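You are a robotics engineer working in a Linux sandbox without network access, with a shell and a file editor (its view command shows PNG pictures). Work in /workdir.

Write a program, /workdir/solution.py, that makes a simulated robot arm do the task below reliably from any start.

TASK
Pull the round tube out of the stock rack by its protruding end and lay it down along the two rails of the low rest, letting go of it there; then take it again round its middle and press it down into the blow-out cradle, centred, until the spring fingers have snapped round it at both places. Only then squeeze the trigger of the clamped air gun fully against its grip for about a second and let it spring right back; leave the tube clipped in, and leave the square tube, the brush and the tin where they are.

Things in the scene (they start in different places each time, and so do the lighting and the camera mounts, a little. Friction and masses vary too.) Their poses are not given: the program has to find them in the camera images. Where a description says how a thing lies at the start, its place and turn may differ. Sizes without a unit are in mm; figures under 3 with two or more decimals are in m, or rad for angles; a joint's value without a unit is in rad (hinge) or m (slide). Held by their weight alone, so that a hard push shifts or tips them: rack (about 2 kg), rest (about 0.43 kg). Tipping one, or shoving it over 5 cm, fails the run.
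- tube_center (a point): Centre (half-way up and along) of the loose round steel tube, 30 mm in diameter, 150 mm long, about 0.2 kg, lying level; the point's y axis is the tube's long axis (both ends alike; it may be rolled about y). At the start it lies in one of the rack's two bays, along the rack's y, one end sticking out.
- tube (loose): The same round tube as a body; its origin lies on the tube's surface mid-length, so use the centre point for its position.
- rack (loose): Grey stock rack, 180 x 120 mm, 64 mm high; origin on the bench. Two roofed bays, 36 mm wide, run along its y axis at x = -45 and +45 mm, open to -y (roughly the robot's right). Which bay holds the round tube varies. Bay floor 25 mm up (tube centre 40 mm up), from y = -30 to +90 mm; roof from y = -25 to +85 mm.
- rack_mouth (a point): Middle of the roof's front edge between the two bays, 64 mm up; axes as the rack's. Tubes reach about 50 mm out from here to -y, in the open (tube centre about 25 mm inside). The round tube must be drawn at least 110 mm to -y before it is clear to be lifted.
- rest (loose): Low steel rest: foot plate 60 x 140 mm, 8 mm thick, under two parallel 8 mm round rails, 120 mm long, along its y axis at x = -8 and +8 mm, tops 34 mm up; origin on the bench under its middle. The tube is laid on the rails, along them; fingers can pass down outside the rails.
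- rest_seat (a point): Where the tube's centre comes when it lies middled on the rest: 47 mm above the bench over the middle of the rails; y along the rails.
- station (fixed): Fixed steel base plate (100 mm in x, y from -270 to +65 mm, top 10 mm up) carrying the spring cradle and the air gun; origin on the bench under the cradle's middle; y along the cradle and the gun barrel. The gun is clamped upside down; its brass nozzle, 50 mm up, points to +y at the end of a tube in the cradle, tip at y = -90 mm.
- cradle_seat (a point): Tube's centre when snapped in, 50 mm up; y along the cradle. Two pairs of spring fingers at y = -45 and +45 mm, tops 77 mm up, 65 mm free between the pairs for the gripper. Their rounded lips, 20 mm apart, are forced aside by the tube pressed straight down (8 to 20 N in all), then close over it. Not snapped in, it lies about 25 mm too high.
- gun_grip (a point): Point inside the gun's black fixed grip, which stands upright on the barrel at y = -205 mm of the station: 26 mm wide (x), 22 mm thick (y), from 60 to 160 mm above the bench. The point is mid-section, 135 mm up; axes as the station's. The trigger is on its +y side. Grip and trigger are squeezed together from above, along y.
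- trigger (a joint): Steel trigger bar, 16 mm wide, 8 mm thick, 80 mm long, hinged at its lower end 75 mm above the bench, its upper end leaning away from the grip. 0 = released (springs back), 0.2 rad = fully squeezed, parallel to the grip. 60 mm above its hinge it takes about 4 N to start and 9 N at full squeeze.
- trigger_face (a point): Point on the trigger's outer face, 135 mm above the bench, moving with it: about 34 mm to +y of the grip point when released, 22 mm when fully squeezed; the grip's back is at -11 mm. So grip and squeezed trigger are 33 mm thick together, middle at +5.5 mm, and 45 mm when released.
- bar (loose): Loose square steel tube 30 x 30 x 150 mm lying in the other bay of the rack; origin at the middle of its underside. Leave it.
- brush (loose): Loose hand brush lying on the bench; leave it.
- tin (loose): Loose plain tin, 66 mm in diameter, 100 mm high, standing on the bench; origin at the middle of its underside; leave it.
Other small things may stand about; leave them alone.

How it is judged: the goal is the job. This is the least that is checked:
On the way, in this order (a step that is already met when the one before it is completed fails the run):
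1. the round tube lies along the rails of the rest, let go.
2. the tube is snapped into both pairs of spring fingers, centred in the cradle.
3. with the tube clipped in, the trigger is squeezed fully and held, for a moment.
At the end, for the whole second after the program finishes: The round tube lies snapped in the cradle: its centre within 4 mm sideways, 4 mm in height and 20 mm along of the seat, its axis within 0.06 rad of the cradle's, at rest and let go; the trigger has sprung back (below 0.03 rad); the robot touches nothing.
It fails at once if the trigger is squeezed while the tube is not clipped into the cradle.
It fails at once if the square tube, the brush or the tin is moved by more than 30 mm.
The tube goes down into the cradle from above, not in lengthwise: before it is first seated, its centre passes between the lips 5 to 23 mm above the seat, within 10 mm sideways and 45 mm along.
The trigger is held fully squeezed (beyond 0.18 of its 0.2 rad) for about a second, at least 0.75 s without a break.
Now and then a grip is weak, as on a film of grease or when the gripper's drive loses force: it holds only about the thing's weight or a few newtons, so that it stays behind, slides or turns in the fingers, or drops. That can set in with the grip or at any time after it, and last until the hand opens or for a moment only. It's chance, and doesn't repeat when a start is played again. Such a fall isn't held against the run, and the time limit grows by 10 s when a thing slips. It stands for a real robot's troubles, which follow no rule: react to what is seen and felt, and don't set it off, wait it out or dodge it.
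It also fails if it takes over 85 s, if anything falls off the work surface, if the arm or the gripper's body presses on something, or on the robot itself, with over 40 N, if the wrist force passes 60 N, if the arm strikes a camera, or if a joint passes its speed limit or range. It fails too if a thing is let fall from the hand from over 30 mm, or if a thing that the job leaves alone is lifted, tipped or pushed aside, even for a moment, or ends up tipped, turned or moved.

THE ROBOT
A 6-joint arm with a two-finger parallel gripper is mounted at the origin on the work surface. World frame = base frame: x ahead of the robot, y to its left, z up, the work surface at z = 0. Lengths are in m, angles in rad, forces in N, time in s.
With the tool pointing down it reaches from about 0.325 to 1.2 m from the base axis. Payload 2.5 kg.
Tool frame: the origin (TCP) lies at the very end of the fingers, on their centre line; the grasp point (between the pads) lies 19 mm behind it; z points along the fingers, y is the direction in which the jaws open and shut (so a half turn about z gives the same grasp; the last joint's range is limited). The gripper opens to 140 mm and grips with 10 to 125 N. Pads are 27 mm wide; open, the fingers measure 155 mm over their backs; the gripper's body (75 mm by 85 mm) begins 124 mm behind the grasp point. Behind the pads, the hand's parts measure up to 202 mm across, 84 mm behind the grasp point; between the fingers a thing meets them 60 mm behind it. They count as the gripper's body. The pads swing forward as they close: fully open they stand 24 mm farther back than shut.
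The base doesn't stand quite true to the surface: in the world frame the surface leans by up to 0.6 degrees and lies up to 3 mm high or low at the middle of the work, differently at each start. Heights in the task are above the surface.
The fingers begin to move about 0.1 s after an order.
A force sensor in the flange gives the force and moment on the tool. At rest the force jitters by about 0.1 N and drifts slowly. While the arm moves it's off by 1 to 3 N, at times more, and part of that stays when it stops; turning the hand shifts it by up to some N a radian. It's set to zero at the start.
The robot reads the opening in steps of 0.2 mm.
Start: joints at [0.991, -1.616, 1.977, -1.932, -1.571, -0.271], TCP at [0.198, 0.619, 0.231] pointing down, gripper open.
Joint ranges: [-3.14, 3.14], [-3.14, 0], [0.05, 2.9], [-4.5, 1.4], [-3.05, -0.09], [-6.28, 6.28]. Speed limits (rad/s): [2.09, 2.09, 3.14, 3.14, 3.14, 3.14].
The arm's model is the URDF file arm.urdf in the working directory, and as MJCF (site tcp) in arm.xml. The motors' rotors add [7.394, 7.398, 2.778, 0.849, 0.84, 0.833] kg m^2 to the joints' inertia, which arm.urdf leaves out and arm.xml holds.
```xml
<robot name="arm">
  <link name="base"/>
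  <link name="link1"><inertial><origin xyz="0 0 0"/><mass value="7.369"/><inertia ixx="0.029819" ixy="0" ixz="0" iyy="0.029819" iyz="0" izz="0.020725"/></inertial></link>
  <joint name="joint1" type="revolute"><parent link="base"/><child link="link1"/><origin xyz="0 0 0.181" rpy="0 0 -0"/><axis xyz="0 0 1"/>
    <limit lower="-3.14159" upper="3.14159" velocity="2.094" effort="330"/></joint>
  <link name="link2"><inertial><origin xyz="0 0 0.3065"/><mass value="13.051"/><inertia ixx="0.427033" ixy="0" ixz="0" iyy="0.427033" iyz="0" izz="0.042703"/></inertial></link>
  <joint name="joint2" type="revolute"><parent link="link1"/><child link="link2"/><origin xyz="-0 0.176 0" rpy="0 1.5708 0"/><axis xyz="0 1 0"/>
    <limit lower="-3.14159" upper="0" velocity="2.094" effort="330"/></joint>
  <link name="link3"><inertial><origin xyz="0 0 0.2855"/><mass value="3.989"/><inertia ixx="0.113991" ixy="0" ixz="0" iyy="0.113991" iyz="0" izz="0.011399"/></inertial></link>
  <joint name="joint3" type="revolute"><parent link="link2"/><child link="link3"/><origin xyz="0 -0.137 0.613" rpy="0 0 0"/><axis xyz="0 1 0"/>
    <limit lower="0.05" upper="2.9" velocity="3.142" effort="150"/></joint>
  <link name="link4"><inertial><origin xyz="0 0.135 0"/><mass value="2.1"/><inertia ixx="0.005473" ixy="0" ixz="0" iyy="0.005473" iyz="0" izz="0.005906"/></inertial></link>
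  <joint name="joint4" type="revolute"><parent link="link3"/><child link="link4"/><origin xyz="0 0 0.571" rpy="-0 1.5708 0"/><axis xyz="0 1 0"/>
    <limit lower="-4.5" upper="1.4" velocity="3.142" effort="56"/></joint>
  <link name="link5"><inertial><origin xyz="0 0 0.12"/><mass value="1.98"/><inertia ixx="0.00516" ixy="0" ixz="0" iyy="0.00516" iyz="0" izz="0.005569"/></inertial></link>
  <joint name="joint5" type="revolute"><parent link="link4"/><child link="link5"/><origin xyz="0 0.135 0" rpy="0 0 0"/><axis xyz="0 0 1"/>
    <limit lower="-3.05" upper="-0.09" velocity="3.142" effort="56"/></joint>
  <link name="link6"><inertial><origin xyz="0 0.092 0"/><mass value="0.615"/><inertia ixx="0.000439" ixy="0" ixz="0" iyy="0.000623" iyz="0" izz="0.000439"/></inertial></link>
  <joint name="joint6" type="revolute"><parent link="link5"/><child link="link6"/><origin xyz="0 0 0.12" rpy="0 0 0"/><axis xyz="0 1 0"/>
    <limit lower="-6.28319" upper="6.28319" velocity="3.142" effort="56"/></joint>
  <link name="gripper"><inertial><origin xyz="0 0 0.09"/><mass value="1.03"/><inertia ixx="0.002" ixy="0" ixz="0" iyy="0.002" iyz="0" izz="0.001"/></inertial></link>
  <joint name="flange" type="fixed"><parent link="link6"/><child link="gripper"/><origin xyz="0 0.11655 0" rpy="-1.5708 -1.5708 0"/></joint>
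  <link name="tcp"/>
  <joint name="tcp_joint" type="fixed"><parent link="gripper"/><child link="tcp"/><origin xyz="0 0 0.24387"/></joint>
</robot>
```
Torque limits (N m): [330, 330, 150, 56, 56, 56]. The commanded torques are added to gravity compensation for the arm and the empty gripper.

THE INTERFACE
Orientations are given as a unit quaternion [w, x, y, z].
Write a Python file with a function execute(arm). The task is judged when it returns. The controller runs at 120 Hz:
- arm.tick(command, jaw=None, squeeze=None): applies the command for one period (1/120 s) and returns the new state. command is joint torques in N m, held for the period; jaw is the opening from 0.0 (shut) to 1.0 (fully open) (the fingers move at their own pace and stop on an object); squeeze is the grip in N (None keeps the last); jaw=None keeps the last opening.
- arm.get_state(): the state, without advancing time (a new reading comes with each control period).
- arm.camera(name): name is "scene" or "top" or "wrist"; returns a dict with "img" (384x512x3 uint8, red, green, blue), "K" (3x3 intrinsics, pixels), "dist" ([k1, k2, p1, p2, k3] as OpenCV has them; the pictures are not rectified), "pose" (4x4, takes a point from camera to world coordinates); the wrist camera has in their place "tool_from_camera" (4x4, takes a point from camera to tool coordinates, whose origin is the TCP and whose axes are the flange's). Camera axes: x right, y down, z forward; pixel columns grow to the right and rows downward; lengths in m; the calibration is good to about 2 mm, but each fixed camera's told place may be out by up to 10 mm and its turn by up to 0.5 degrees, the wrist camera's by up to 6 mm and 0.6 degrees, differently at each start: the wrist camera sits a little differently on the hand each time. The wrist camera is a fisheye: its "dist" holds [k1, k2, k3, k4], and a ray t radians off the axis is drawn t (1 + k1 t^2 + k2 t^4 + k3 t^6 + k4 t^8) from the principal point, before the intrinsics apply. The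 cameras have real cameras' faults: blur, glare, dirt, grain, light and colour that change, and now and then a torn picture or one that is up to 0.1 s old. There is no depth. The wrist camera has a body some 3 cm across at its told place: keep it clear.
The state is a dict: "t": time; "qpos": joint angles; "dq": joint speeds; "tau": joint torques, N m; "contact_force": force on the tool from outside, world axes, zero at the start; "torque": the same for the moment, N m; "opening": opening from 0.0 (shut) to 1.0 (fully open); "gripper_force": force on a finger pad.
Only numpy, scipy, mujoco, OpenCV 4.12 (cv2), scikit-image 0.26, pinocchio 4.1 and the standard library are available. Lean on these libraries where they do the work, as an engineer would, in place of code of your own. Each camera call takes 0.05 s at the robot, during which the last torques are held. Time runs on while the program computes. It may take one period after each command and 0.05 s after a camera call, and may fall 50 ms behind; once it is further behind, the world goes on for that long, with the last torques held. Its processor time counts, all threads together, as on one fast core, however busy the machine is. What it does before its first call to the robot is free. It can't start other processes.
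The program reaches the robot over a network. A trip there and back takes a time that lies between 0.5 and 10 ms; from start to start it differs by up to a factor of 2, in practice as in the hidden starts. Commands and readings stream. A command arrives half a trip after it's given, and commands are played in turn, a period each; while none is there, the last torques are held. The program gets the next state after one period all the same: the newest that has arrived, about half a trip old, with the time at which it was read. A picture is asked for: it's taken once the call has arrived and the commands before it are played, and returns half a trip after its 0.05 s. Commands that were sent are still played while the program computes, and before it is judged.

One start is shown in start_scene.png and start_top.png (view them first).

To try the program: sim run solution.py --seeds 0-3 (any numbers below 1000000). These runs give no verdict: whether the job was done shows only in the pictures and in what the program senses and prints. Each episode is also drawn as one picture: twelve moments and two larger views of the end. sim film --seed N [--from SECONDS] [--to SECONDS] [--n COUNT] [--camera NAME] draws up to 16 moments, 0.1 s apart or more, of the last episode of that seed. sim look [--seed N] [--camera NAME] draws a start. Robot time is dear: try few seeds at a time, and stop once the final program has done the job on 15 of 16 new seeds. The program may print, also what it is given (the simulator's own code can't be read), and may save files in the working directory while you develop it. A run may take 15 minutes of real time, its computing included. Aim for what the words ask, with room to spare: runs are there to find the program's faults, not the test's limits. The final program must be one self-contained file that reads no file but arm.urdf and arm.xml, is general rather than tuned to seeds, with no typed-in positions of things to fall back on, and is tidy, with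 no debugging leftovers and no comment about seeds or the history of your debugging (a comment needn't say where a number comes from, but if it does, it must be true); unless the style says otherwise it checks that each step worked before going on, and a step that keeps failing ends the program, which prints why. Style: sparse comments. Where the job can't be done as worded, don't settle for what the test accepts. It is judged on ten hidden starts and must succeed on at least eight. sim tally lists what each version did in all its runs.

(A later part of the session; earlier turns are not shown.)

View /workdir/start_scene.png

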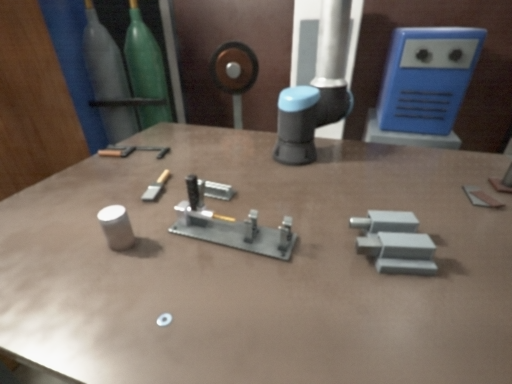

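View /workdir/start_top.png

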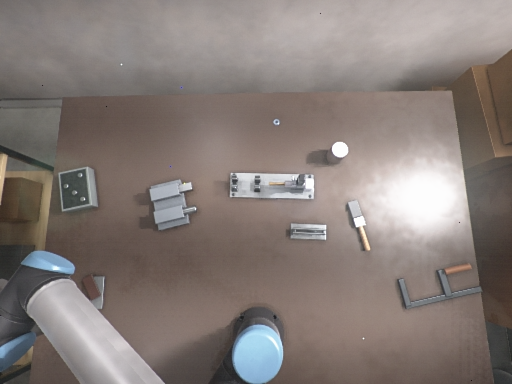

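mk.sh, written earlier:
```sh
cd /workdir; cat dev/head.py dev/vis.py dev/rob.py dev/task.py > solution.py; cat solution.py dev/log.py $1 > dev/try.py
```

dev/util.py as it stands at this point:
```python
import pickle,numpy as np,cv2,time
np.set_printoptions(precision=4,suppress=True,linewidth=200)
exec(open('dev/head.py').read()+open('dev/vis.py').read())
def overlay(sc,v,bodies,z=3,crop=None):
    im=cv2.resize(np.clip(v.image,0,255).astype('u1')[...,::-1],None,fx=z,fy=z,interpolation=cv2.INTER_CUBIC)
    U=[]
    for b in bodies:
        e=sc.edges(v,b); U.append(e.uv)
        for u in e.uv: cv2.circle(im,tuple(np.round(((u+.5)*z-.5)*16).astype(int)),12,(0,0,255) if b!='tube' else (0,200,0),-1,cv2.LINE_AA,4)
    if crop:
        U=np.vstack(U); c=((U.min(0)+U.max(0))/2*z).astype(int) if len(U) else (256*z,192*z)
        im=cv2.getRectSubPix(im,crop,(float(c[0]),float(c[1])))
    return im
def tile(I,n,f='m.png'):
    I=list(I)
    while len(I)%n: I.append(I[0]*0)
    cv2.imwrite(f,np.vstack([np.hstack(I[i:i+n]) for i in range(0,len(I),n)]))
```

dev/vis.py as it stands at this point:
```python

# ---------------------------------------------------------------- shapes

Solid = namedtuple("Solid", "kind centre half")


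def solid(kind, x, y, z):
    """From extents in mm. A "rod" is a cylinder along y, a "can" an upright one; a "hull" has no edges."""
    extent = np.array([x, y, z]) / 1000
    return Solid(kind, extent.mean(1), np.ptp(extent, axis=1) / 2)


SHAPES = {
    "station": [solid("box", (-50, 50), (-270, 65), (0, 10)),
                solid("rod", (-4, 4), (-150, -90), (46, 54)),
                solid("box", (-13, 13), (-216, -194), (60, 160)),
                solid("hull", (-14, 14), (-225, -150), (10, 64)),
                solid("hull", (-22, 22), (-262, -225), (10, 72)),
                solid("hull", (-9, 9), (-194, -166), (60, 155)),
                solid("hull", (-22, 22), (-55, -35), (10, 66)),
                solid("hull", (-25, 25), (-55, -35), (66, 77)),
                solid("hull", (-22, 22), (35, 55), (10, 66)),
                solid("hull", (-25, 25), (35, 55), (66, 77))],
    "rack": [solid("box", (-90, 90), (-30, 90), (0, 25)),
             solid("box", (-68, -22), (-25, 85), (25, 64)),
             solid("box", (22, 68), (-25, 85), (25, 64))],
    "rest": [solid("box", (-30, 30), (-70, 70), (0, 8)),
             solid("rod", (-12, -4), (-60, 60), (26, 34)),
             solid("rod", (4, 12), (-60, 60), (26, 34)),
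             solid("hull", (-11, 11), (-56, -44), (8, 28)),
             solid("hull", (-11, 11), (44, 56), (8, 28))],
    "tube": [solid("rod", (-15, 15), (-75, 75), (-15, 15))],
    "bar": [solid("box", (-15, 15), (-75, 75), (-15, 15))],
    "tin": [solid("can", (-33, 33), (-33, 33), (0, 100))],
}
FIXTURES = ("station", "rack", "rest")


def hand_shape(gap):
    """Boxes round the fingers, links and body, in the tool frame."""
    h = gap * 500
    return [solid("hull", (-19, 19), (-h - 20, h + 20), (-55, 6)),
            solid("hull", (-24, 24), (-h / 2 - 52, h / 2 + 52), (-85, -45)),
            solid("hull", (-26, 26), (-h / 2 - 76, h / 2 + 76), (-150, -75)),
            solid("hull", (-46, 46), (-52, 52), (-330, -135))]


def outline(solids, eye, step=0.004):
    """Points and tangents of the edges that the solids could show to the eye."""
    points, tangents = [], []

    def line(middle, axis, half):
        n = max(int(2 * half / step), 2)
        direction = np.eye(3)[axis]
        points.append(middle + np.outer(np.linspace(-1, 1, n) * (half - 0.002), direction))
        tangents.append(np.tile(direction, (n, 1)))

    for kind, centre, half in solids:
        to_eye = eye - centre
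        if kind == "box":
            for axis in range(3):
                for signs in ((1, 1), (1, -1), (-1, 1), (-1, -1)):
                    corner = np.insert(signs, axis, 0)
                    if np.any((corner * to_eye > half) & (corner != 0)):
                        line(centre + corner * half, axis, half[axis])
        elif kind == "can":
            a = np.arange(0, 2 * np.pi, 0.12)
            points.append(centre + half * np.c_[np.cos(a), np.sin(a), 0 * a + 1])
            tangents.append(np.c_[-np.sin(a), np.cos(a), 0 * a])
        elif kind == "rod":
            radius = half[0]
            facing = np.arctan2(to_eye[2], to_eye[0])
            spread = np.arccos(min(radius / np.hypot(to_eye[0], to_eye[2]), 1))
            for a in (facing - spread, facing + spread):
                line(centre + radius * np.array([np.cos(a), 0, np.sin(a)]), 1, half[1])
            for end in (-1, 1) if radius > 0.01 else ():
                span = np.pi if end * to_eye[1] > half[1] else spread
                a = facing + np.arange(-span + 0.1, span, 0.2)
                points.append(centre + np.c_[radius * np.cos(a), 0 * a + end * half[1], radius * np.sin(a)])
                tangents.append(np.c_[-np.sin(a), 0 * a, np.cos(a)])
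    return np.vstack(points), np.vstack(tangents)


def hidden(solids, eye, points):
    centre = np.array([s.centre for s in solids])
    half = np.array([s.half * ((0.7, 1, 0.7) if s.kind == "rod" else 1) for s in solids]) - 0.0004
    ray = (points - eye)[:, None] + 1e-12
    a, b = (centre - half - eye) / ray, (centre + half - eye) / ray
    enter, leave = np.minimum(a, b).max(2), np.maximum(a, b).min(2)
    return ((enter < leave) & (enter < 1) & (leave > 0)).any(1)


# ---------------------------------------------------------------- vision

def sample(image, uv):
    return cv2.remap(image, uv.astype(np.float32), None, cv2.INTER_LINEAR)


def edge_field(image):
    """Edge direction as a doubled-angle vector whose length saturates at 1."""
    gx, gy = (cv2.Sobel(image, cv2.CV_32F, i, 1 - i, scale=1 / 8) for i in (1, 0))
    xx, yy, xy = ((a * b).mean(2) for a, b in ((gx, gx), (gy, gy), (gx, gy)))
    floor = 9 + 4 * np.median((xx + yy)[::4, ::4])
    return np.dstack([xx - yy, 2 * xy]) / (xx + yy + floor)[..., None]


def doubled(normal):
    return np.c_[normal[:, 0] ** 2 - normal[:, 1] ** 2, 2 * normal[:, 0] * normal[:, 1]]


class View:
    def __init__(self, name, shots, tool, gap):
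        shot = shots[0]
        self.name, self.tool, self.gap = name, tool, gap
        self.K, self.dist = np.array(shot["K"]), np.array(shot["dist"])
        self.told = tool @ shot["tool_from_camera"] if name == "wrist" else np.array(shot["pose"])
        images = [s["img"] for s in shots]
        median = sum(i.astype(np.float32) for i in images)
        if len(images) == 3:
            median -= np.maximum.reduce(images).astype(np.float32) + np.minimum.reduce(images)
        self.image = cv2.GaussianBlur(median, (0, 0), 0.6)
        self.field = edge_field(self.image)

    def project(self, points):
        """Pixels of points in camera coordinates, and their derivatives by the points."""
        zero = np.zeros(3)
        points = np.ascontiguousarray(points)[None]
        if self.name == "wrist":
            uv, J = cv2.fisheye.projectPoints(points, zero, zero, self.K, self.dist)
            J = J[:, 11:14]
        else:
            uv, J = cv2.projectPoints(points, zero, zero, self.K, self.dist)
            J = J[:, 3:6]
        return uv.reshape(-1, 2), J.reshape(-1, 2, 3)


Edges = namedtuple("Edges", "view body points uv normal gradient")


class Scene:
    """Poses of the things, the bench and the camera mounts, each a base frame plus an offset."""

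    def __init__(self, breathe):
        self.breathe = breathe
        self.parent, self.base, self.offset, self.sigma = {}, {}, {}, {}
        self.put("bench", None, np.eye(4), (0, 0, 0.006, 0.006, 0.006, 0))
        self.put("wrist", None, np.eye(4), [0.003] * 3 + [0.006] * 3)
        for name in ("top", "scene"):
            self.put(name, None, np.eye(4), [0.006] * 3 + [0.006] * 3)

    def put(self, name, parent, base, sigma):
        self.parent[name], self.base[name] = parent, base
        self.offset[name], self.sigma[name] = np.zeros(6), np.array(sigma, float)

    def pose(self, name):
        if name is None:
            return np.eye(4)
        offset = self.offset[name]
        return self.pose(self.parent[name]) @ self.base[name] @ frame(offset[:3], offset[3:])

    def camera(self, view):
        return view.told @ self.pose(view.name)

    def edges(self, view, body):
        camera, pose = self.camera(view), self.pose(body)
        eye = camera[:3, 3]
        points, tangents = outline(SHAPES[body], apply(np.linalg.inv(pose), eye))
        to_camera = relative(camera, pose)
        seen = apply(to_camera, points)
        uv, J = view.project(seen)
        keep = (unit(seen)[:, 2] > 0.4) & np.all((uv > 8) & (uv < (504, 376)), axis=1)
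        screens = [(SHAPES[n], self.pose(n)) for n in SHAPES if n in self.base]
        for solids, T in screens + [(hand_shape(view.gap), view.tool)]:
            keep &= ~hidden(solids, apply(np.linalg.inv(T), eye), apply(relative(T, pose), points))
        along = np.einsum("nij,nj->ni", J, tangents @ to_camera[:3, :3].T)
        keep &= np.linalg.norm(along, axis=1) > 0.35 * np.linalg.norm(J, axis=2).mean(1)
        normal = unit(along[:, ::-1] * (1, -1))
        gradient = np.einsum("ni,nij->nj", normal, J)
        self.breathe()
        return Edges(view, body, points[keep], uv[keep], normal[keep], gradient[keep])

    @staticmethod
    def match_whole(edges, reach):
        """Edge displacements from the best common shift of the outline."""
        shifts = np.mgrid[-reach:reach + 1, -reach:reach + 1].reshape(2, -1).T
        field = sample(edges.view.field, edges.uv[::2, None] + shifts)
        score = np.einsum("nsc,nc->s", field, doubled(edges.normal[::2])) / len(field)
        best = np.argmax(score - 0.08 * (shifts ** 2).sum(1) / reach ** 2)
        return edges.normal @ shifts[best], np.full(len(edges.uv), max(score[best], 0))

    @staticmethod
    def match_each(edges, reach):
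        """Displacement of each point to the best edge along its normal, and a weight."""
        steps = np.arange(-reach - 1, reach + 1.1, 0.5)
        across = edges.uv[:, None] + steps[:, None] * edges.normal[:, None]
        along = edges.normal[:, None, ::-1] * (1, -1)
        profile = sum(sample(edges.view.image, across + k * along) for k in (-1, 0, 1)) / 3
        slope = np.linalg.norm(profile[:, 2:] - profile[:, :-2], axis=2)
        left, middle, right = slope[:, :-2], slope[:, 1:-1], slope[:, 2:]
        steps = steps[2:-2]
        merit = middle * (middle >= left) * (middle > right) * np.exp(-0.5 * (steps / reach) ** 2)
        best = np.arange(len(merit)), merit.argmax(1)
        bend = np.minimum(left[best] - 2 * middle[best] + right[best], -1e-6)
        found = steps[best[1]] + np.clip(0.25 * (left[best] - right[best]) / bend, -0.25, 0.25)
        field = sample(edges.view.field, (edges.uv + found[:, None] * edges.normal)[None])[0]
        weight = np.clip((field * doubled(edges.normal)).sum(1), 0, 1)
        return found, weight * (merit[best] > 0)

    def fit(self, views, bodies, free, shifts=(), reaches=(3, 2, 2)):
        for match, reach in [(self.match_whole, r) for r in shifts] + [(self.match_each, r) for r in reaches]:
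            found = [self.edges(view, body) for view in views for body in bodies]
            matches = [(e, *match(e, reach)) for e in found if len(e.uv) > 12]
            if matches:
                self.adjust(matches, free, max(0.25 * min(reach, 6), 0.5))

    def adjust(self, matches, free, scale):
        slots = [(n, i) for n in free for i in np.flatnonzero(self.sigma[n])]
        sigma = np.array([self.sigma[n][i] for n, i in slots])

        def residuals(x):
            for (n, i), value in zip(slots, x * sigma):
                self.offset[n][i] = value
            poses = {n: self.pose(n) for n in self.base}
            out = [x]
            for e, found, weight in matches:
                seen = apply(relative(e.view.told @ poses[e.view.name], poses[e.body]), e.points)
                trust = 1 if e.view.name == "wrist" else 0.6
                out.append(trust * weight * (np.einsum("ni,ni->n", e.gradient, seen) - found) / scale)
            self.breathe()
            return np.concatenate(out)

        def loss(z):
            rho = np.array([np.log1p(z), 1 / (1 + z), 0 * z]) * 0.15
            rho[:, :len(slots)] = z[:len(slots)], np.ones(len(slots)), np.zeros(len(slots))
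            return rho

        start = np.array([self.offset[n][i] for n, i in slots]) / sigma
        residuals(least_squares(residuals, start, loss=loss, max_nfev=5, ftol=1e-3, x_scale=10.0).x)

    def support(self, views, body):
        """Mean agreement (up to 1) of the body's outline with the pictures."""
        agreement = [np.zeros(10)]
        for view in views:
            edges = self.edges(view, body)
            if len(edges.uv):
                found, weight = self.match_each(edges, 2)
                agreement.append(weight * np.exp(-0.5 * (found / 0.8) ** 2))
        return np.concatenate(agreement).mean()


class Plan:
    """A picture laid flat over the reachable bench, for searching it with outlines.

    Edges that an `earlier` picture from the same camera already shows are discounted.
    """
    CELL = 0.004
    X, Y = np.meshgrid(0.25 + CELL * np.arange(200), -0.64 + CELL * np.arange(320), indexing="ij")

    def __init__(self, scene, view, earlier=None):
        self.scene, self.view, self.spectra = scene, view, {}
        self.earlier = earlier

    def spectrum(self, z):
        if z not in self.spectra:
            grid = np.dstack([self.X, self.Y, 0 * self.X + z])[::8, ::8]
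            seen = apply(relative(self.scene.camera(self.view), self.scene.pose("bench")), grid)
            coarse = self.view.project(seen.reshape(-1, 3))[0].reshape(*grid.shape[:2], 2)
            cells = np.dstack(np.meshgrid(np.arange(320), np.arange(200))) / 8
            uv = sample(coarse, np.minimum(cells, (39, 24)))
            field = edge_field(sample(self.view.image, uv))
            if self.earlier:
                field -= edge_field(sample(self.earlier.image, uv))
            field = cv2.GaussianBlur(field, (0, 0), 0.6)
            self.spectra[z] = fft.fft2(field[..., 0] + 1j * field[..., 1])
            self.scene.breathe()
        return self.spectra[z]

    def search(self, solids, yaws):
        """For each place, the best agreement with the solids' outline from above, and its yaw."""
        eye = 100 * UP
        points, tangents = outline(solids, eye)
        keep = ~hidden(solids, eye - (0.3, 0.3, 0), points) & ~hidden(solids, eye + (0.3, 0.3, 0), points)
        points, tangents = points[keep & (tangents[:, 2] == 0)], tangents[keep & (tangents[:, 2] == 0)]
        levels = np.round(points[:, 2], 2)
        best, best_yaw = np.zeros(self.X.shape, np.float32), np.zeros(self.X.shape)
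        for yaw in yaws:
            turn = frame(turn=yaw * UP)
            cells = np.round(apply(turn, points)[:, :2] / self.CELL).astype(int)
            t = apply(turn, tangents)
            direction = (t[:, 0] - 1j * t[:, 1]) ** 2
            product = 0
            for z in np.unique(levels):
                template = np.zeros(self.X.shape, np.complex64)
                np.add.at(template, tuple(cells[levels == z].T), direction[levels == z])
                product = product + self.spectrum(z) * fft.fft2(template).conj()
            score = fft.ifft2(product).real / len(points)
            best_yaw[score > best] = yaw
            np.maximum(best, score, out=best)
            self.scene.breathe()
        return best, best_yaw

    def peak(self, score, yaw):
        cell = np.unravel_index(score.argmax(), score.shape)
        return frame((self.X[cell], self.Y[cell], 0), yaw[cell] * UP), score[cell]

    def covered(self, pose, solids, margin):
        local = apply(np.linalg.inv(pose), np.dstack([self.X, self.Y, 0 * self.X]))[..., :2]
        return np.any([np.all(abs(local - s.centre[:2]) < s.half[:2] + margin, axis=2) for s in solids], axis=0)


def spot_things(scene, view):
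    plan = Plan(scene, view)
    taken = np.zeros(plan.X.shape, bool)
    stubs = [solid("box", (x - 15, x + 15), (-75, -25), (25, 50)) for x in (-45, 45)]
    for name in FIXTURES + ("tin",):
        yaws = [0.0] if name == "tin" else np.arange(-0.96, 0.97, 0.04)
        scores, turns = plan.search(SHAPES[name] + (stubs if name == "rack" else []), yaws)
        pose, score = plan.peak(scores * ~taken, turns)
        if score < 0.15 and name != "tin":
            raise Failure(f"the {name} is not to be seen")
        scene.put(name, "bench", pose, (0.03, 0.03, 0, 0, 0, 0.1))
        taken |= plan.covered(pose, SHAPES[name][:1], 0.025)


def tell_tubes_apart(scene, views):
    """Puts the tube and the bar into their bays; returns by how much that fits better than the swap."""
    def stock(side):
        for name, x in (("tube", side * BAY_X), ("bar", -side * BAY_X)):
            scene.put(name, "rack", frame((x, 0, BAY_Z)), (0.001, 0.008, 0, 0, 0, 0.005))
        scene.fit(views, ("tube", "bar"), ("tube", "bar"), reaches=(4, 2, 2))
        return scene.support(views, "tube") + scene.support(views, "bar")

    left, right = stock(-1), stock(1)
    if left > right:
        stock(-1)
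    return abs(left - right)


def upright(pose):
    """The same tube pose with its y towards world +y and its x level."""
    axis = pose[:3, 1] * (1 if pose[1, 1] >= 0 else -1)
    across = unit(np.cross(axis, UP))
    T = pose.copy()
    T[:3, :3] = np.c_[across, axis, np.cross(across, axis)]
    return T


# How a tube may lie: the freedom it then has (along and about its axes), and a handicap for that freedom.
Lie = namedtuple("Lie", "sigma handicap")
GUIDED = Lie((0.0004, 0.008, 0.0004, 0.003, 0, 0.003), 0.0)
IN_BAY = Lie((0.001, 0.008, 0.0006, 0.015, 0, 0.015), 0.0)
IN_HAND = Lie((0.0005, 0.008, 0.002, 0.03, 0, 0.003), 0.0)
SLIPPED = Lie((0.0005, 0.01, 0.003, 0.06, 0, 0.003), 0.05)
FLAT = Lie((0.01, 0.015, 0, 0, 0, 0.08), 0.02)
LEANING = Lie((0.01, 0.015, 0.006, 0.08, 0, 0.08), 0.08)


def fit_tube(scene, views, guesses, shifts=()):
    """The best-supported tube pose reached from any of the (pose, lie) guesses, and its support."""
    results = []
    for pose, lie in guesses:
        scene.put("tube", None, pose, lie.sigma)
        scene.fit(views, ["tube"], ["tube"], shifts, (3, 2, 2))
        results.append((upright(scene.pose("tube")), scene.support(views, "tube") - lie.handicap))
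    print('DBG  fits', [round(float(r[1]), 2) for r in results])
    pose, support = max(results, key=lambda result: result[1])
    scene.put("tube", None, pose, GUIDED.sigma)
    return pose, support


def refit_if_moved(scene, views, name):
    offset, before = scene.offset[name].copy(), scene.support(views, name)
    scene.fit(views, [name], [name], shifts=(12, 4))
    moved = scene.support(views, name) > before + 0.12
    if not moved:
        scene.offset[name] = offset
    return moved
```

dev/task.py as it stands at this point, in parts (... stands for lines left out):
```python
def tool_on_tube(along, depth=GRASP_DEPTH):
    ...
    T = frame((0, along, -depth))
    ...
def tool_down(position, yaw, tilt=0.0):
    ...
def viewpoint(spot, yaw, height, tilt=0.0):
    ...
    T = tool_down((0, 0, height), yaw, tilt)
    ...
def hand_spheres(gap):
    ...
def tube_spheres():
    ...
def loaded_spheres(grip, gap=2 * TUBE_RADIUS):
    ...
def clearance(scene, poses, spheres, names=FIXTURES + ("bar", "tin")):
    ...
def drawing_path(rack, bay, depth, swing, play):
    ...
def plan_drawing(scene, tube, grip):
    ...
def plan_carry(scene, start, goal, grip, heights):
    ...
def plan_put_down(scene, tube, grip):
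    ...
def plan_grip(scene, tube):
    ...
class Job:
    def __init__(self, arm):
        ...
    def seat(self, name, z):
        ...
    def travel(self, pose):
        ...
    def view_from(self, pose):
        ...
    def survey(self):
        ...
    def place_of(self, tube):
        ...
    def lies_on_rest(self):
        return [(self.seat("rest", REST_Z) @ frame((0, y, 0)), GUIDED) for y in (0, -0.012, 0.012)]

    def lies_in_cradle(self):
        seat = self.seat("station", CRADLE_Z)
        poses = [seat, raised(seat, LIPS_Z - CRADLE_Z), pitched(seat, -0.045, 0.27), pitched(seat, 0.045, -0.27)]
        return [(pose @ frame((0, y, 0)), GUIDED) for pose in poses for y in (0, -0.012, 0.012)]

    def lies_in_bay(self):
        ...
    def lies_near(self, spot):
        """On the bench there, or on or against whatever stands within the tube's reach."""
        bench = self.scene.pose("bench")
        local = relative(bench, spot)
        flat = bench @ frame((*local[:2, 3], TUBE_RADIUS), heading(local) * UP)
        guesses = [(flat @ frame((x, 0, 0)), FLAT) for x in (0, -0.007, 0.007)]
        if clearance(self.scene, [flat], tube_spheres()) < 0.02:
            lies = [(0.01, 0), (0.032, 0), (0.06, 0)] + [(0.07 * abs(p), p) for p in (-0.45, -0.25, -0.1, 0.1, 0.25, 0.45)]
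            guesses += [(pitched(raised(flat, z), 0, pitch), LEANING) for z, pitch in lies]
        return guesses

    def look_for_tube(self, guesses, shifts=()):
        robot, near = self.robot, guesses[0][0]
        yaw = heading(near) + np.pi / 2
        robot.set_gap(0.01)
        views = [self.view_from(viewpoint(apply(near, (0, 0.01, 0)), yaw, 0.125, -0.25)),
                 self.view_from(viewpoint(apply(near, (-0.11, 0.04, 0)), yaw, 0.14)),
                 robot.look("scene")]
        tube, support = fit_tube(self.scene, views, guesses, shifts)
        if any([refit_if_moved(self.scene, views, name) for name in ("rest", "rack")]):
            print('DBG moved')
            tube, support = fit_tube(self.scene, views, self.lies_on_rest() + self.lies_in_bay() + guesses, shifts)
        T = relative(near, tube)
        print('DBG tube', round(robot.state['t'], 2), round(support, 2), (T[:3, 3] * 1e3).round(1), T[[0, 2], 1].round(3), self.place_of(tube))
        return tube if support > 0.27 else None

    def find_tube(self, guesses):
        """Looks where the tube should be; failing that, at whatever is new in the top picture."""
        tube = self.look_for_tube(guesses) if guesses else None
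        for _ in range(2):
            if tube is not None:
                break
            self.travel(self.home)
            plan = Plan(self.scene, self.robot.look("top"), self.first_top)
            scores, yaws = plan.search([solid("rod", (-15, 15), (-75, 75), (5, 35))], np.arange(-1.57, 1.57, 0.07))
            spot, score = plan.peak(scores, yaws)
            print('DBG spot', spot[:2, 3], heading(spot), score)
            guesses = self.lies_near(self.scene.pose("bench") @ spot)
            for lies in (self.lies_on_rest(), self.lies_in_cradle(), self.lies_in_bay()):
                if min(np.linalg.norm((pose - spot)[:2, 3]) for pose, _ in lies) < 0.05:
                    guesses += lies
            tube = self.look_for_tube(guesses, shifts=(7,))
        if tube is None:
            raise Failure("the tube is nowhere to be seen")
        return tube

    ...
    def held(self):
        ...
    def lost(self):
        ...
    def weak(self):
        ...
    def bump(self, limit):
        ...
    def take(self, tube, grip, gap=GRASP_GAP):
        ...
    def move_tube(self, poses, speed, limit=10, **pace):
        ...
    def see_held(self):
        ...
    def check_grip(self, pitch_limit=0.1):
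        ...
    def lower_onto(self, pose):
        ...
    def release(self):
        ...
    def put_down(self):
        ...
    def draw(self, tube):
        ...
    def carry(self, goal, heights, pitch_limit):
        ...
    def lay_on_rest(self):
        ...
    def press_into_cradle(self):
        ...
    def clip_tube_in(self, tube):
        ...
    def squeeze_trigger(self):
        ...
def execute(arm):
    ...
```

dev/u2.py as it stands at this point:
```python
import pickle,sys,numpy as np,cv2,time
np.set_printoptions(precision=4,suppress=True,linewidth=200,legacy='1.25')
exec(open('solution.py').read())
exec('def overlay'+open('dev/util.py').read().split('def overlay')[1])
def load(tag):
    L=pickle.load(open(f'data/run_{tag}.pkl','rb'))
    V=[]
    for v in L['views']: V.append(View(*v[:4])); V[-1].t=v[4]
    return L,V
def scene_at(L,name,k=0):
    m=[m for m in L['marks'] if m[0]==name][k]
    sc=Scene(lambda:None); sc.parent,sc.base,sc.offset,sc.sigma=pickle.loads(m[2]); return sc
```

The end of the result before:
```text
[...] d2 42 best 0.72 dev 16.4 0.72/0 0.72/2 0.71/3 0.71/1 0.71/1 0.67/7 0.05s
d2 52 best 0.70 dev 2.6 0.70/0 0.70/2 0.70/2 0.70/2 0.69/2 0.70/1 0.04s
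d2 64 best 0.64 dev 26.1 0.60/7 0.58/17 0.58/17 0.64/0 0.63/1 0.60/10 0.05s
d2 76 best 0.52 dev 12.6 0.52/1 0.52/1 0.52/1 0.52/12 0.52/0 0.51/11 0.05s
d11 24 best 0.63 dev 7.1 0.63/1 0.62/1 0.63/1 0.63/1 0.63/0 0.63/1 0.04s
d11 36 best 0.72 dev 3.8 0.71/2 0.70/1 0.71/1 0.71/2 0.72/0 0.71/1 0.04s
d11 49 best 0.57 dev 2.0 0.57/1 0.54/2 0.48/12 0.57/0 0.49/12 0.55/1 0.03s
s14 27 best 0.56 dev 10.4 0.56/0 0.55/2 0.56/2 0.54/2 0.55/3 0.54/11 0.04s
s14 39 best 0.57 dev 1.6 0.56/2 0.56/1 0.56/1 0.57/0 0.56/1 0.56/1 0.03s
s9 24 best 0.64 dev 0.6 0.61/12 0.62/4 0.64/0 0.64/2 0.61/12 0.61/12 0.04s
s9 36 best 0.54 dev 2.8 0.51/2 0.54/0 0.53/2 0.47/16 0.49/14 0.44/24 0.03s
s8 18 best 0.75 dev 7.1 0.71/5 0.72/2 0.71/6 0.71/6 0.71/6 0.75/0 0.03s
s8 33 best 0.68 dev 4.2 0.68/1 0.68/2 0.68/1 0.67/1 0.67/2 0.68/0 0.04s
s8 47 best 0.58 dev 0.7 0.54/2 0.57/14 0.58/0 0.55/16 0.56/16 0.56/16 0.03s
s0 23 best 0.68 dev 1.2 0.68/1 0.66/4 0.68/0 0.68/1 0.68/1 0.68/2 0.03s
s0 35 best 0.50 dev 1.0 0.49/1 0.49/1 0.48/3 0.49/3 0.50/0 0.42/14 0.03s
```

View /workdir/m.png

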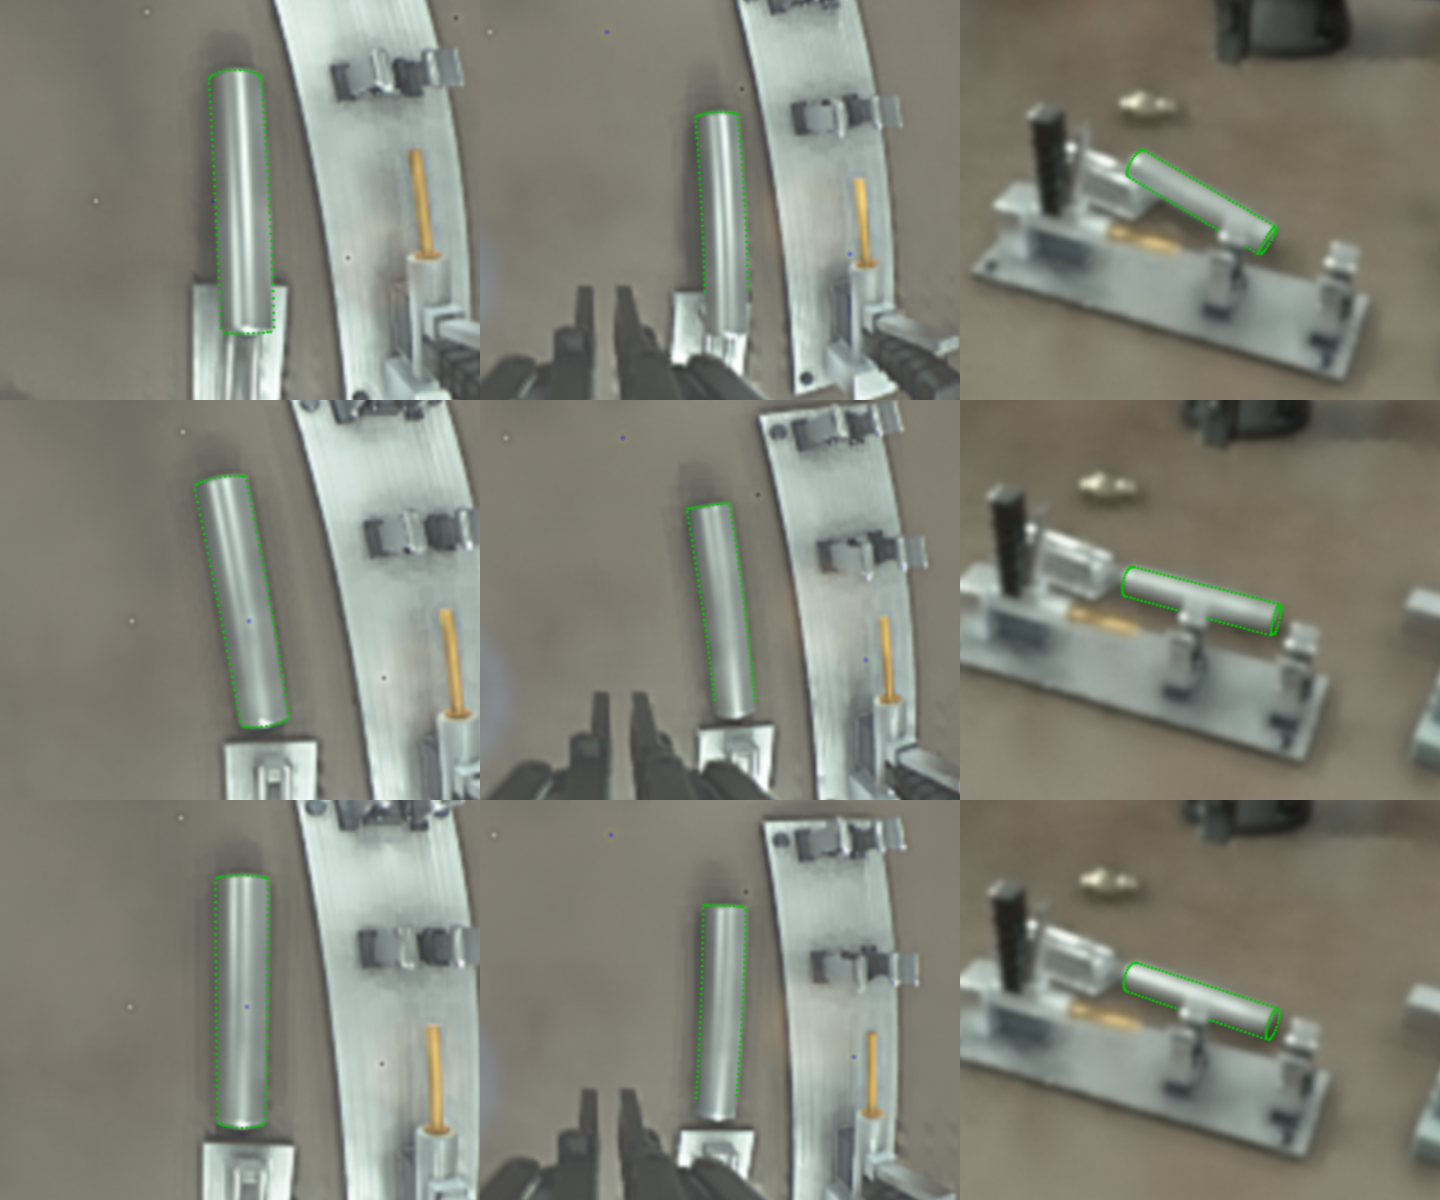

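```bash
cd /workdir; python - <<'E'
s=open('dev/vis.py').read()
a=s.index('def edge_field'); b=s.index('def doubled')
s=s[:a]+'''def structure(image):
    """Edge direction as a doubled-angle vector, and its length: the squared gradient."""
    gx, gy = (cv2.Sobel(image, cv2.CV_32F, i, 1 - i, scale=1 / 8) for i in (1, 0))
    xx, yy, xy = (cv2.transform(a * b, np.full((1, 3), 1 / 3)) for a, b in ((gx, gx), (gy, gy), (gx, gy)))
    return np.dstack([xx - yy, 2 * xy]), xx + yy


def edge_field(image):
    """Edge directions, with all clear edges counting alike."""
    direction, energy = structure(image)
    return direction / (energy + 9 + 4 * np.median(energy[::4, ::4]))[..., None]


def crisp_field(image):
    """Edge directions of sharp steps only, which tells a shiny tube's outline from its shading."""
    direction, energy = (cv2.GaussianBlur(a, (0, 0), 0.5) for a in structure(image))
    slope = np.sqrt(energy)
    ridge = np.maximum(slope - cv2.GaussianBlur(slope, (0, 0), 1.3), 0) / (slope + 1 + np.median(slope[::4, ::4]))
    return direction * (2.5 * ridge / (energy + 1e-3))[..., None]


'''+s[b:]
s=s.replace('''        self.field = edge_field(self.image)
''','''        self.field, self.crisp = edge_field(self.image), crisp_field(self.image)
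''')
a=s.index('# How a tube may lie'); b=s.index('def refit_if_moved')
s=s[:a]+'''# How a tube may lie: how far it may be from the guess (along and about its axes), and a handicap for that freedom.
Lie = namedtuple("Lie", "spread handicap")
GUIDED = Lie((0.0007, 0.03, 0.0007, 0.005, 0, 0.005), 0.0)
IN_BAY = Lie((0.002, 0.006, 0.001, 0.02, 0, 0.025), 0.0)
IN_HAND = Lie((0.001, 0.004, 0.002, 0.02, 0, 0.005), 0.0)
SLIPPED = Lie((0.002, 0.035, 0.012, 0.2, 0, 0.1), 0.04)
FLAT = Lie((0.022, 0.03, 0, 0, 0, 0.2), 0.02)
LEANING = Lie((0.018, 0.025, 0.014, 0.2, 0, 0.15), 0.05)
RANDOM = np.random.default_rng(0)


def tube_scorer(scene, views, pose, pivot):
    """A function that scores many small offsets of the tube, taken about the pivot, against the pictures."""
    scene.put("tube", None, pose, np.zeros(6))
    parts, count = [], 10
    for view in views:
        edges = scene.edges(view, "tube")
        if len(edges.uv) > 4:
            T = relative(scene.camera(view), pose)
            J = view.project(apply(T, edges.points))[1] @ T[:3, :3]
            motion = np.concatenate([J, np.cross(edges.points[:, None] - pivot, J)], axis=2).reshape(-1, 6)
            parts.append([view.crisp] + [a.astype(np.float32) for a in (edges.uv, motion.T, doubled(edges.normal))])
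            count += len(edges.uv)

    def score(offsets):
        total = np.zeros(len(offsets))
        for crisp, uv, motion, direction in parts:
            moved = uv + (offsets.astype(np.float32) @ motion).reshape(len(offsets), -1, 2)
            total += sample(crisp, moved).reshape(len(offsets), -1) @ direction.ravel()
            scene.breathe()
        return total / count

    return score


def search_tube(scene, views, pose, spread, pivot):
    """Random search, narrowing round the best samples."""
    fine = np.minimum(spread, (0.0012, 0.012, 0.002, 0.025, 0, 0.015))
    count = int(np.clip(np.prod((spread + 1e-9) / (fine + 1e-9)), 200, 3000))
    for bounds in (spread, np.minimum(spread / 4, fine)):
        score = tube_scorer(scene, views, pose, pivot)
        offsets = RANDOM.uniform(-1, 1, (count, 6)) * bounds
        for scale in (1, 0.5, 0.25):
            best = offsets[np.argsort(-score(offsets))[:count // 100 + 5]]
            near = np.repeat(best, 20, axis=0)
            offsets = np.vstack([best, np.clip(near + RANDOM.normal(size=near.shape) * fine * scale, -bounds, bounds)])
        scores = score(offsets)
        offset = offsets[scores.argmax()]
        pose = pose @ frame(pivot + offset[:3], offset[3:]) @ frame(-pivot)
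        count = 200
    return pose, scores.max()


def fit_tube(scene, views, guesses, along=0.0):
    """The best tube pose near any of the (pose, lie) guesses, and its score."""
    results = []
    for guess, lie in guesses:
        pose, score = search_tube(scene, views, guess, np.array(lie.spread), np.array([0, along, 0]))
        results.append((upright(pose), score - lie.handicap))
    print('DBG  fits', [round(float(r[1]), 2) for r in results])
    pose, score = max(results, key=lambda result: result[1])
    scene.put("tube", None, pose, np.zeros(6))
    return pose, score


'''+s[b:]
open('dev/vis.py','w').write(s)

s=open('dev/task.py').read()
s=s.replace('''[(self.seat("rest", REST_Z) @ frame((0, y, 0)), GUIDED) for y in (0, -0.012, 0.012)]''','''[(self.seat("rest", REST_Z), GUIDED)]''')
s=s.replace('''[(pose @ frame((0, y, 0)), GUIDED) for pose in poses for y in (0, -0.012, 0.012)]''','''[(pose, GUIDED) for pose in poses]''')
s=s.replace('''        guesses = [(flat @ frame((x, 0, 0)), FLAT) for x in (0, -0.007, 0.007)]
''','''        guesses = [(flat, FLAT)]
''')
s=s.replace('''            lies = [(0.01, 0), (0.032, 0), (0.06, 0)] + [(0.07 * abs(p), p) for p in (-0.45, -0.25, -0.1, 0.1, 0.25, 0.45)]
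''','''            lies = [(0.014, 0), (0.04, 0), (0.064, 0), (0.026, -0.32), (0.026, 0.32), (0.045, -0.6), (0.045, 0.6)]
''')
open('dev/task.py','w').write(s)
E
sh dev/mk.sh; cat > dev/t8.py <<'E'
exec(open('dev/u2.py').read())
import builtins
P=print
def quiet(f,*a,**k):
    o=builtins.print; builtins.print=lambda *a,**k:None
    try: return f(*a,**k)
    finally: builtins.print=o
for tag in sys.argv[1:]:
    L,V=load(tag); M=L['marks']; j=Job.__new__(Job)
    for i,m in enumerate(M[:-1]):
        sc=Scene(lambda:None); sc.parent,sc.base,sc.offset,sc.sigma=pickle.loads(M[i+1][2]); j.scene=sc
        vs=[v for v in V if m[1]<v.t<=M[i+1][1] and v.name!='top']
        if m[0]=='look_for_tube':
            T=upright(sc.pose('tube')); place=j.place_of(T)
            f=lambda g:[round(float(quiet(fit_tube,sc,vs,[x])[1]),2) for x in g]
            t=time.time(); P(tag,round(m[1]),place,'rest',f(j.lies_on_rest()),'cradle',f(j.lies_in_cradle()),'bay',max(f(j.lies_in_bay())),'near',f(j.lies_near(T)),'empty',f(j.lies_near(frame((-.07,0,0))@T)[:1]),'%.2f'%(time.time()-t))
        if m[0]=='see_held':
            grip=m[3]; E=vs[0].tool@np.linalg.inv(grip); al=grip[1,3]
            t=time.time(); R=[quiet(fit_tube,sc,vs,[g],al) for g in [(E,IN_HAND)]+[(pitched(E,al,p),SLIPPED) for p in (0,-.4,-.8,.4)]]
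            S=relative(E,max(R,key=lambda r:r[1])[0])
            P(tag,round(m[1]),'   held',[round(float(r[1]),2) for r in R],(S[:3,3]*1e3).round(1),S[[0,2],1].round(2),'%.2f'%(time.time()-t))
E
python dev/t8.py d2 d11 s14 s9 s8 s0
```

```text
d2 18    held [0.28, 0.25, 0.15, 0.11, 0.16] [ 0.2 -0.4 -0.5] [-0.    0.01] 0.15
d2 19    held [0.21, 0.17, 0.12, 0.14, 0.12] [-0.2 -0.8 -0.8] [0.   0.01] 0.13
d2 21    held [0.04, 0.1, 0.17, 0.18, 0.06] [  4.2  -1.7 -81.1] [ 0.03 -0.82] 0.13
d2 25 elsewhere rest [0.08] cradle [0.02, 0.02, 0.05, 0.03] bay 0.05 near [0.15, 0.28, 0.19, 0.1, 0.29, 0.12, 0.18, 0.07] empty [0.05] 1.02
d2 37    held [0.09, 0.21, 0.2, 0.18, 0.09] [-0.7 -1.1  7.9] [-0.08 -0.06] 0.12
d2 38    held [0.1, 0.21, 0.19, 0.18, 0.1] [-0.1 -0.9  6.6] [-0.09 -0.04] 0.12
d2 42 elsewhere rest [0.08] cradle [0.02, 0.09, 0.03, 0.03] bay 0.05 near [0.28, 0.24, 0.14, 0.14, 0.15, 0.11, 0.13, 0.11] empty [0.06] 1.02
d2 48    held [0.13, 0.18, 0.14, 0.12, 0.1] [ 0.6 10.3 -1.3] [-0.01  0.  ] 0.13
d2 49    held [0.13, 0.18, 0.13, 0.13, 0.11] [ 0.3 10.2 -2. ] [-0.    0.01] 0.12
d2 52 elsewhere rest [0.09] cradle [0.01, 0.11, 0.03, 0.03] bay 0.05 near [0.24, 0.21, 0.17, 0.13, 0.17, 0.15, 0.15, 0.09] empty [0.08] 1.03
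d2 59    held [0.24, 0.2, 0.13, 0.13, 0.1] [ 0.2 -1.1 -1.5] [-0. -0.] 0.07
d2 61    held [0.2, 0.19, 0.15, 0.13, 0.07] [ 0.2 -1.3 -2.5] [-0.   -0.02] 0.08
d2 64 rest rest [0.2] cradle [-0.01, 0.04, 0.06, 0.02] bay 0.02 near [0.28, 0.28, 0.18, 0.14, 0.19, 0.16, 0.1, 0.12] empty [0.14] 0.60
d2 70    held [0.25, 0.21, 0.2, 0.12, 0.13] [-0.7 -1.1 -1.9] [-0.   -0.02] 0.08
d2 72    held [0.22, 0.18, 0.11, 0.14, 0.11] [-0.2 -1.1  0.3] [-0.01 -0.02] 0.07
d2 76 cradle rest [0.07] cradle [0.24, 0.13, 0.11, 0.09] bay 0.04 near [0.12, 0.1, 0.19, 0.12, 0.1, 0.13, 0.05, 0.08] empty [0.19] 0.60
d11 17    held [0.13, 0.1, 0.06, 0.06, 0.08] [ 0.6 -0.8 -1.1] [-0.    0.01] 0.08
d11 19    held [0.11, 0.11, 0.08, 0.1, 0.09] [ 1.8 12.  -9.6] [-0.01  0.  ] 0.08
d11 21    held [0.35, 0.31, 0.17, 0.16, 0.19] [ 0.3  0.7 -3.1] [-0.01 -0.01] 0.08
d11 24 rest rest [0.32] cradle [0.06, 0.03, 0.01, 0.02] bay 0.04 near [0.25, 0.27, 0.27, 0.19, 0.18, 0.2, 0.1, 0.11] empty [0.1] 0.67
d11 30    held [0.29, 0.25, 0.26, 0.18, 0.15] [-0.1 -0.6 -2.5] [-0.   -0.02] 0.09
d11 31    held [0.09, 0.25, 0.24, 0.18, 0.1] [  0.3   1.5 -12.4] [ 0.08 -0.03] 0.09
d11 36 elsewhere rest [0.04] cradle [0.09, 0.15, 0.04, 0.05] bay 0.01 near [0.3] empty [0.05] 0.39
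d11 43    held [0.23, 0.19, 0.15, 0.06, 0.08] [ 0.5 -1.  -2.1] [-0.   -0.02] 0.09
d11 45    held [0.2, 0.16, 0.15, 0.1, 0.1] [ 0.4 -0.7 -0.8] [ 0.   -0.02] 0.07
d11 49 cradle rest [0.14] cradle [0.26, 0.11, 0.12, 0.14] bay -0.01 near [0.11, 0.13, 0.21, 0.1, 0.14, 0.13, 0.07, 0.05] empty [0.17] 0.63
s14 20    held [0.19, 0.14, 0.18, 0.11, 0.1] [-0.1 -2.   0.1] [0.   0.02] 0.06
s14 21    held [0.24, 0.2, 0.13, 0.13, 0.15] [0.  0.1 0.3] [-0.   -0.02] 0.06
s14 24    held [0.28, 0.25, 0.19, 0.19, 0.18] [ 0.3 -1.3 -3.1] [ 0.01 -0.01] 0.06
s14 27 rest rest [0.27] cradle [0.01, 0.01, 0.03, 0.01] bay 0.02 near [0.25, 0.23, 0.22, 0.19, 0.17, 0.18, 0.1, 0.12] empty [0.15] 0.57
s14 33    held [0.29, 0.25, 0.15, 0.14, 0.13] [ 0.3 -1.7 -2.1] [ 0.   -0.02] 0.07
s14 35    held [0.22, 0.17, 0.14, 0.1, 0.07] [ 1.  -1.  -1.2] [ 0.   -0.01] 0.06
s14 39 cradle rest [0.07] cradle [0.28, 0.12, 0.13, 0.13] bay 0.02 near [0.13, 0.14, 0.22, 0.13, 0.13, 0.13, 0.08, 0.07] empty [0.17] 0.47
s9 18    held [0.17, 0.15, 0.12, 0.12, 0.13] [ 0.3 -0.4 -2.7] [-0.01 -0.  ] 0.11
s9 19    held [0.24, 0.2, 0.11, 0.1, 0.14] [ 0.1 -0.3 -2.8] [-0.01 -0.01] 0.09
s9 21    held [0.33, 0.29, 0.2, 0.13, 0.17] [ 0.  -0.9 -2.1] [-0.01 -0.01] 0.11
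s9 24 rest rest [0.27] cradle [0.03, 0.02, 0.0, 0.05] bay 0.02 near [0.26, 0.2, 0.23, 0.19, 0.16, 0.18, 0.14, 0.12] empty [0.15] 0.48
s9 30    held [0.29, 0.24, 0.19, 0.19, 0.11] [-0.  -0.6 -2. ] [-0.01 -0.01] 0.06
s9 32    held [0.26, 0.21, 0.14, 0.12, 0.12] [ 0.1 -0.5 -2.1] [ 0.   -0.02] 0.05
s9 36 cradle rest [0.11] cradle [0.25, 0.17, 0.12, 0.11] bay -0.01 near [0.11, 0.1, 0.19, 0.12, 0.1, 0.11, 0.09, 0.08] empty [0.16] 0.47
s8 18 rack rest [0.01] cradle [0.03, 0.04, 0.03, 0.07] bay 0.35 near [0.25, 0.3, 0.18, 0.14, 0.18, 0.3, 0.11, 0.13] empty [0.04] 0.72
s8 25    held [0.28, 0.23, 0.18, 0.18, 0.14] [ 0.2  0.6 -0.6] [-0.   -0.02] 0.10
s8 27    held [0.23, 0.2, 0.15, 0.14, 0.12] [-0.2  0.5  0.3] [ 0.   -0.02] 0.09
s8 30    held [0.31, 0.28, 0.25, 0.17, 0.11] [-0.9  1.8  0.5] [ 0.   -0.02] 0.08
s8 33 rest rest [0.34] cradle [0.01, 0.08, 0.02, 0.04] bay 0.02 near [0.15, 0.24, 0.29, 0.17, 0.23, 0.2, 0.12, 0.08] empty [0.17] 0.57
s8 38    held [0.31, 0.27, 0.25, 0.18, 0.17] [-0.5  0.5 -0.7] [-0.   -0.02] 0.07
s8 41    held [0.24, 0.21, 0.17, 0.13, 0.14] [-0.2 -0.6  0. ] [-0.   -0.02] 0.07
s8 43    held [0.27, 0.2, 0.14, 0.08, 0.1] [-0.7 -0.8  1.7] [ 0.   -0.01] 0.07
s8 47 cradle rest [0.01] cradle [0.29, 0.09, 0.11, 0.12] bay 0.05 near [0.14, 0.12, 0.24, 0.14, 0.18, 0.17, 0.11, 0.08] empty [0.17] 0.47
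s0 17    held [0.23, 0.18, 0.2, 0.12, 0.14] [-0.2  0.1 -0.8] [-0.    0.02] 0.07
s0 18    held [0.19, 0.16, 0.12, 0.11, 0.14] [ 0.5 -1.  -1.3] [-0.  0.] 0.07
s0 20    held [0.31, 0.27, 0.19, 0.17, 0.19] [-0.4 -0.4 -1.9] [ 0. -0.] 0.09
s0 23 rest rest [0.36] cradle [0.03, -0.01, 0.03, 0.03] bay 0.01 near [0.26, 0.31, 0.31, 0.18, 0.23, 0.22, 0.08, 0.11] empty [0.12] 0.68
s0 28    held [0.22, 0.18, 0.14, 0.17, 0.14] [-0.2 -0.7 -2.2] [-0.   -0.01] 0.08
s0 31    held [0.22, 0.18, 0.12, 0.08, 0.09] [ 0.4 -0.7  0.9] [ 0.   -0.02] 0.07
s0 35 cradle rest [0.06] cradle [0.25, 0.16, 0.11, 0.12] bay 0.06 near [0.11, 0.12, 0.2, 0.11, 0.16, 0.16, 0.07, 0.07] empty [0.14] 0.58
```

```bash
cd /workdir; cat > dev/t9.py <<'E'
exec(open('dev/u2.py').read())
class A:
    def get_state(s): return dict(qpos=np.zeros(6))
r=Robot(A())
for tag in sys.argv[1:]:
    L=pickle.load(open(f'data/run_{tag}.pkl','rb')); M=L['marks']; T=L['ticks']
    for i,m in enumerate(M[:-1]):
        if m[0]!='move_tube': continue
        S=T[(T[:,0]>m[1]-.1)&(T[:,0]<=M[i+1][1])]
        P=np.array([r.fk(t[7:13]) for t in S]); acc=np.zeros((len(S),3)); acc[1:-1]=np.diff(P[:,:3,3],2,axis=0)/DT**2
        ax=np.einsum('ni,ni->n',acc,P[:,:3,0]); my=np.einsum('ni,ni->n',S[:,16:19],P[:,:3,1])
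        out=[]
        for lag in (1,2,3):
            a=np.roll(ax,lag); k=np.polyfit(a,my,1)[0]; res=my+.14*a
            f=np.convolve(res,np.ones(12)/12,'valid'); 
            out.append('k%.3f dev %.3f step %.3f'%(k,abs(f-f[0]).max(),abs(f[24:]-f[:-24]).max() if len(f)>25 else 0))
        print(tag,round(m[1],1),round(m[3][1,3],3),len(S),out)
E
python dev/t9.py s14 s9 s8 s2 s11 s0 d2| grep -- '-0.04'
```

```text
s14 16.2 -0.049 408 ['k-0.372 dev 0.155 step 0.210', 'k-0.272 dev 0.162 step 0.218', 'k0.066 dev 0.210 step 0.237']
s14 20.5 -0.049 98 ['k0.239 dev 0.008 step 0.012', 'k-0.779 dev 0.008 step 0.012', 'k-0.397 dev 0.008 step 0.012']
s14 22.1 -0.049 237 ['k-0.300 dev 0.078 step 0.066', 'k-0.295 dev 0.083 step 0.067', 'k-0.286 dev 0.089 step 0.072']
s9 15.6 -0.048 250 ['k-0.275 dev 0.068 step 0.089', 'k-0.265 dev 0.067 step 0.089', 'k-0.236 dev 0.068 step 0.089']
s9 18.4 -0.048 72 ['k-3.096 dev 0.012 step 0.018', 'k-0.430 dev 0.012 step 0.018', 'k-2.931 dev 0.012 step 0.018']
s9 19.9 -0.048 168 ['k-0.305 dev 0.105 step 0.108', 'k-0.301 dev 0.114 step 0.108', 'k-0.291 dev 0.128 step 0.114']
s8 15.9 -0.045 172 ['k-0.201 dev 0.115 step 0.067', 'k-0.189 dev 0.104 step 0.067', 'k-0.168 dev 0.093 step 0.067']
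s2 15.6 -0.049 260 ['k-0.318 dev 0.104 step 0.095', 'k-0.256 dev 0.104 step 0.096', 'k-0.171 dev 0.103 step 0.097']
s2 18.6 -0.049 71 ['k3.571 dev 0.038 step 0.042', 'k0.970 dev 0.038 step 0.042', 'k-0.174 dev 0.038 step 0.042']
s2 19.9 -0.049 208 ['k-0.323 dev 0.134 step 0.112', 'k-0.317 dev 0.142 step 0.112', 'k-0.308 dev 0.152 step 0.115']
s11 15.6 -0.046 245 ['k-0.267 dev 0.162 step 0.151', 'k-0.257 dev 0.159 step 0.156', 'k-0.228 dev 0.160 step 0.166']
s11 18.5 -0.046 74 ['k5.041 dev 0.011 step 0.011', 'k13.202 dev 0.011 step 0.011', 'k5.374 dev 0.011 step 0.011']
s11 19.9 -0.046 226 ['k-0.300 dev 0.099 step 0.098', 'k-0.296 dev 0.105 step 0.098', 'k-0.287 dev 0.113 step 0.103']
s0 14.9 -0.047 248 ['k-0.279 dev 0.083 step 0.068', 'k-0.266 dev 0.084 step 0.068', 'k-0.236 dev 0.091 step 0.068']
s0 17.7 -0.047 72 ['k17.450 dev 0.036 step 0.029', 'k5.802 dev 0.036 step 0.029', 'k14.257 dev 0.036 step 0.029']
s0 19.0 -0.047 120 ['k-0.323 dev 0.103 step 0.173', 'k-0.319 dev 0.097 step 0.176', 'k-0.309 dev 0.102 step 0.182']
d2 15.5 -0.049 259 ['k-0.322 dev 0.107 step 0.099', 'k-0.264 dev 0.107 step 0.100', 'k-0.178 dev 0.107 step 0.100']
d2 18.4 -0.049 71 ['k0.940 dev 0.032 step 0.039', 'k-0.363 dev 0.032 step 0.039', 'k-1.661 dev 0.032 step 0.039']
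d2 19.7 -0.049 133 ['k-0.216 dev 0.104 step 0.114', 'k-0.209 dev 0.091 step 0.115', 'k-0.199 dev 0.124 step 0.122']
```

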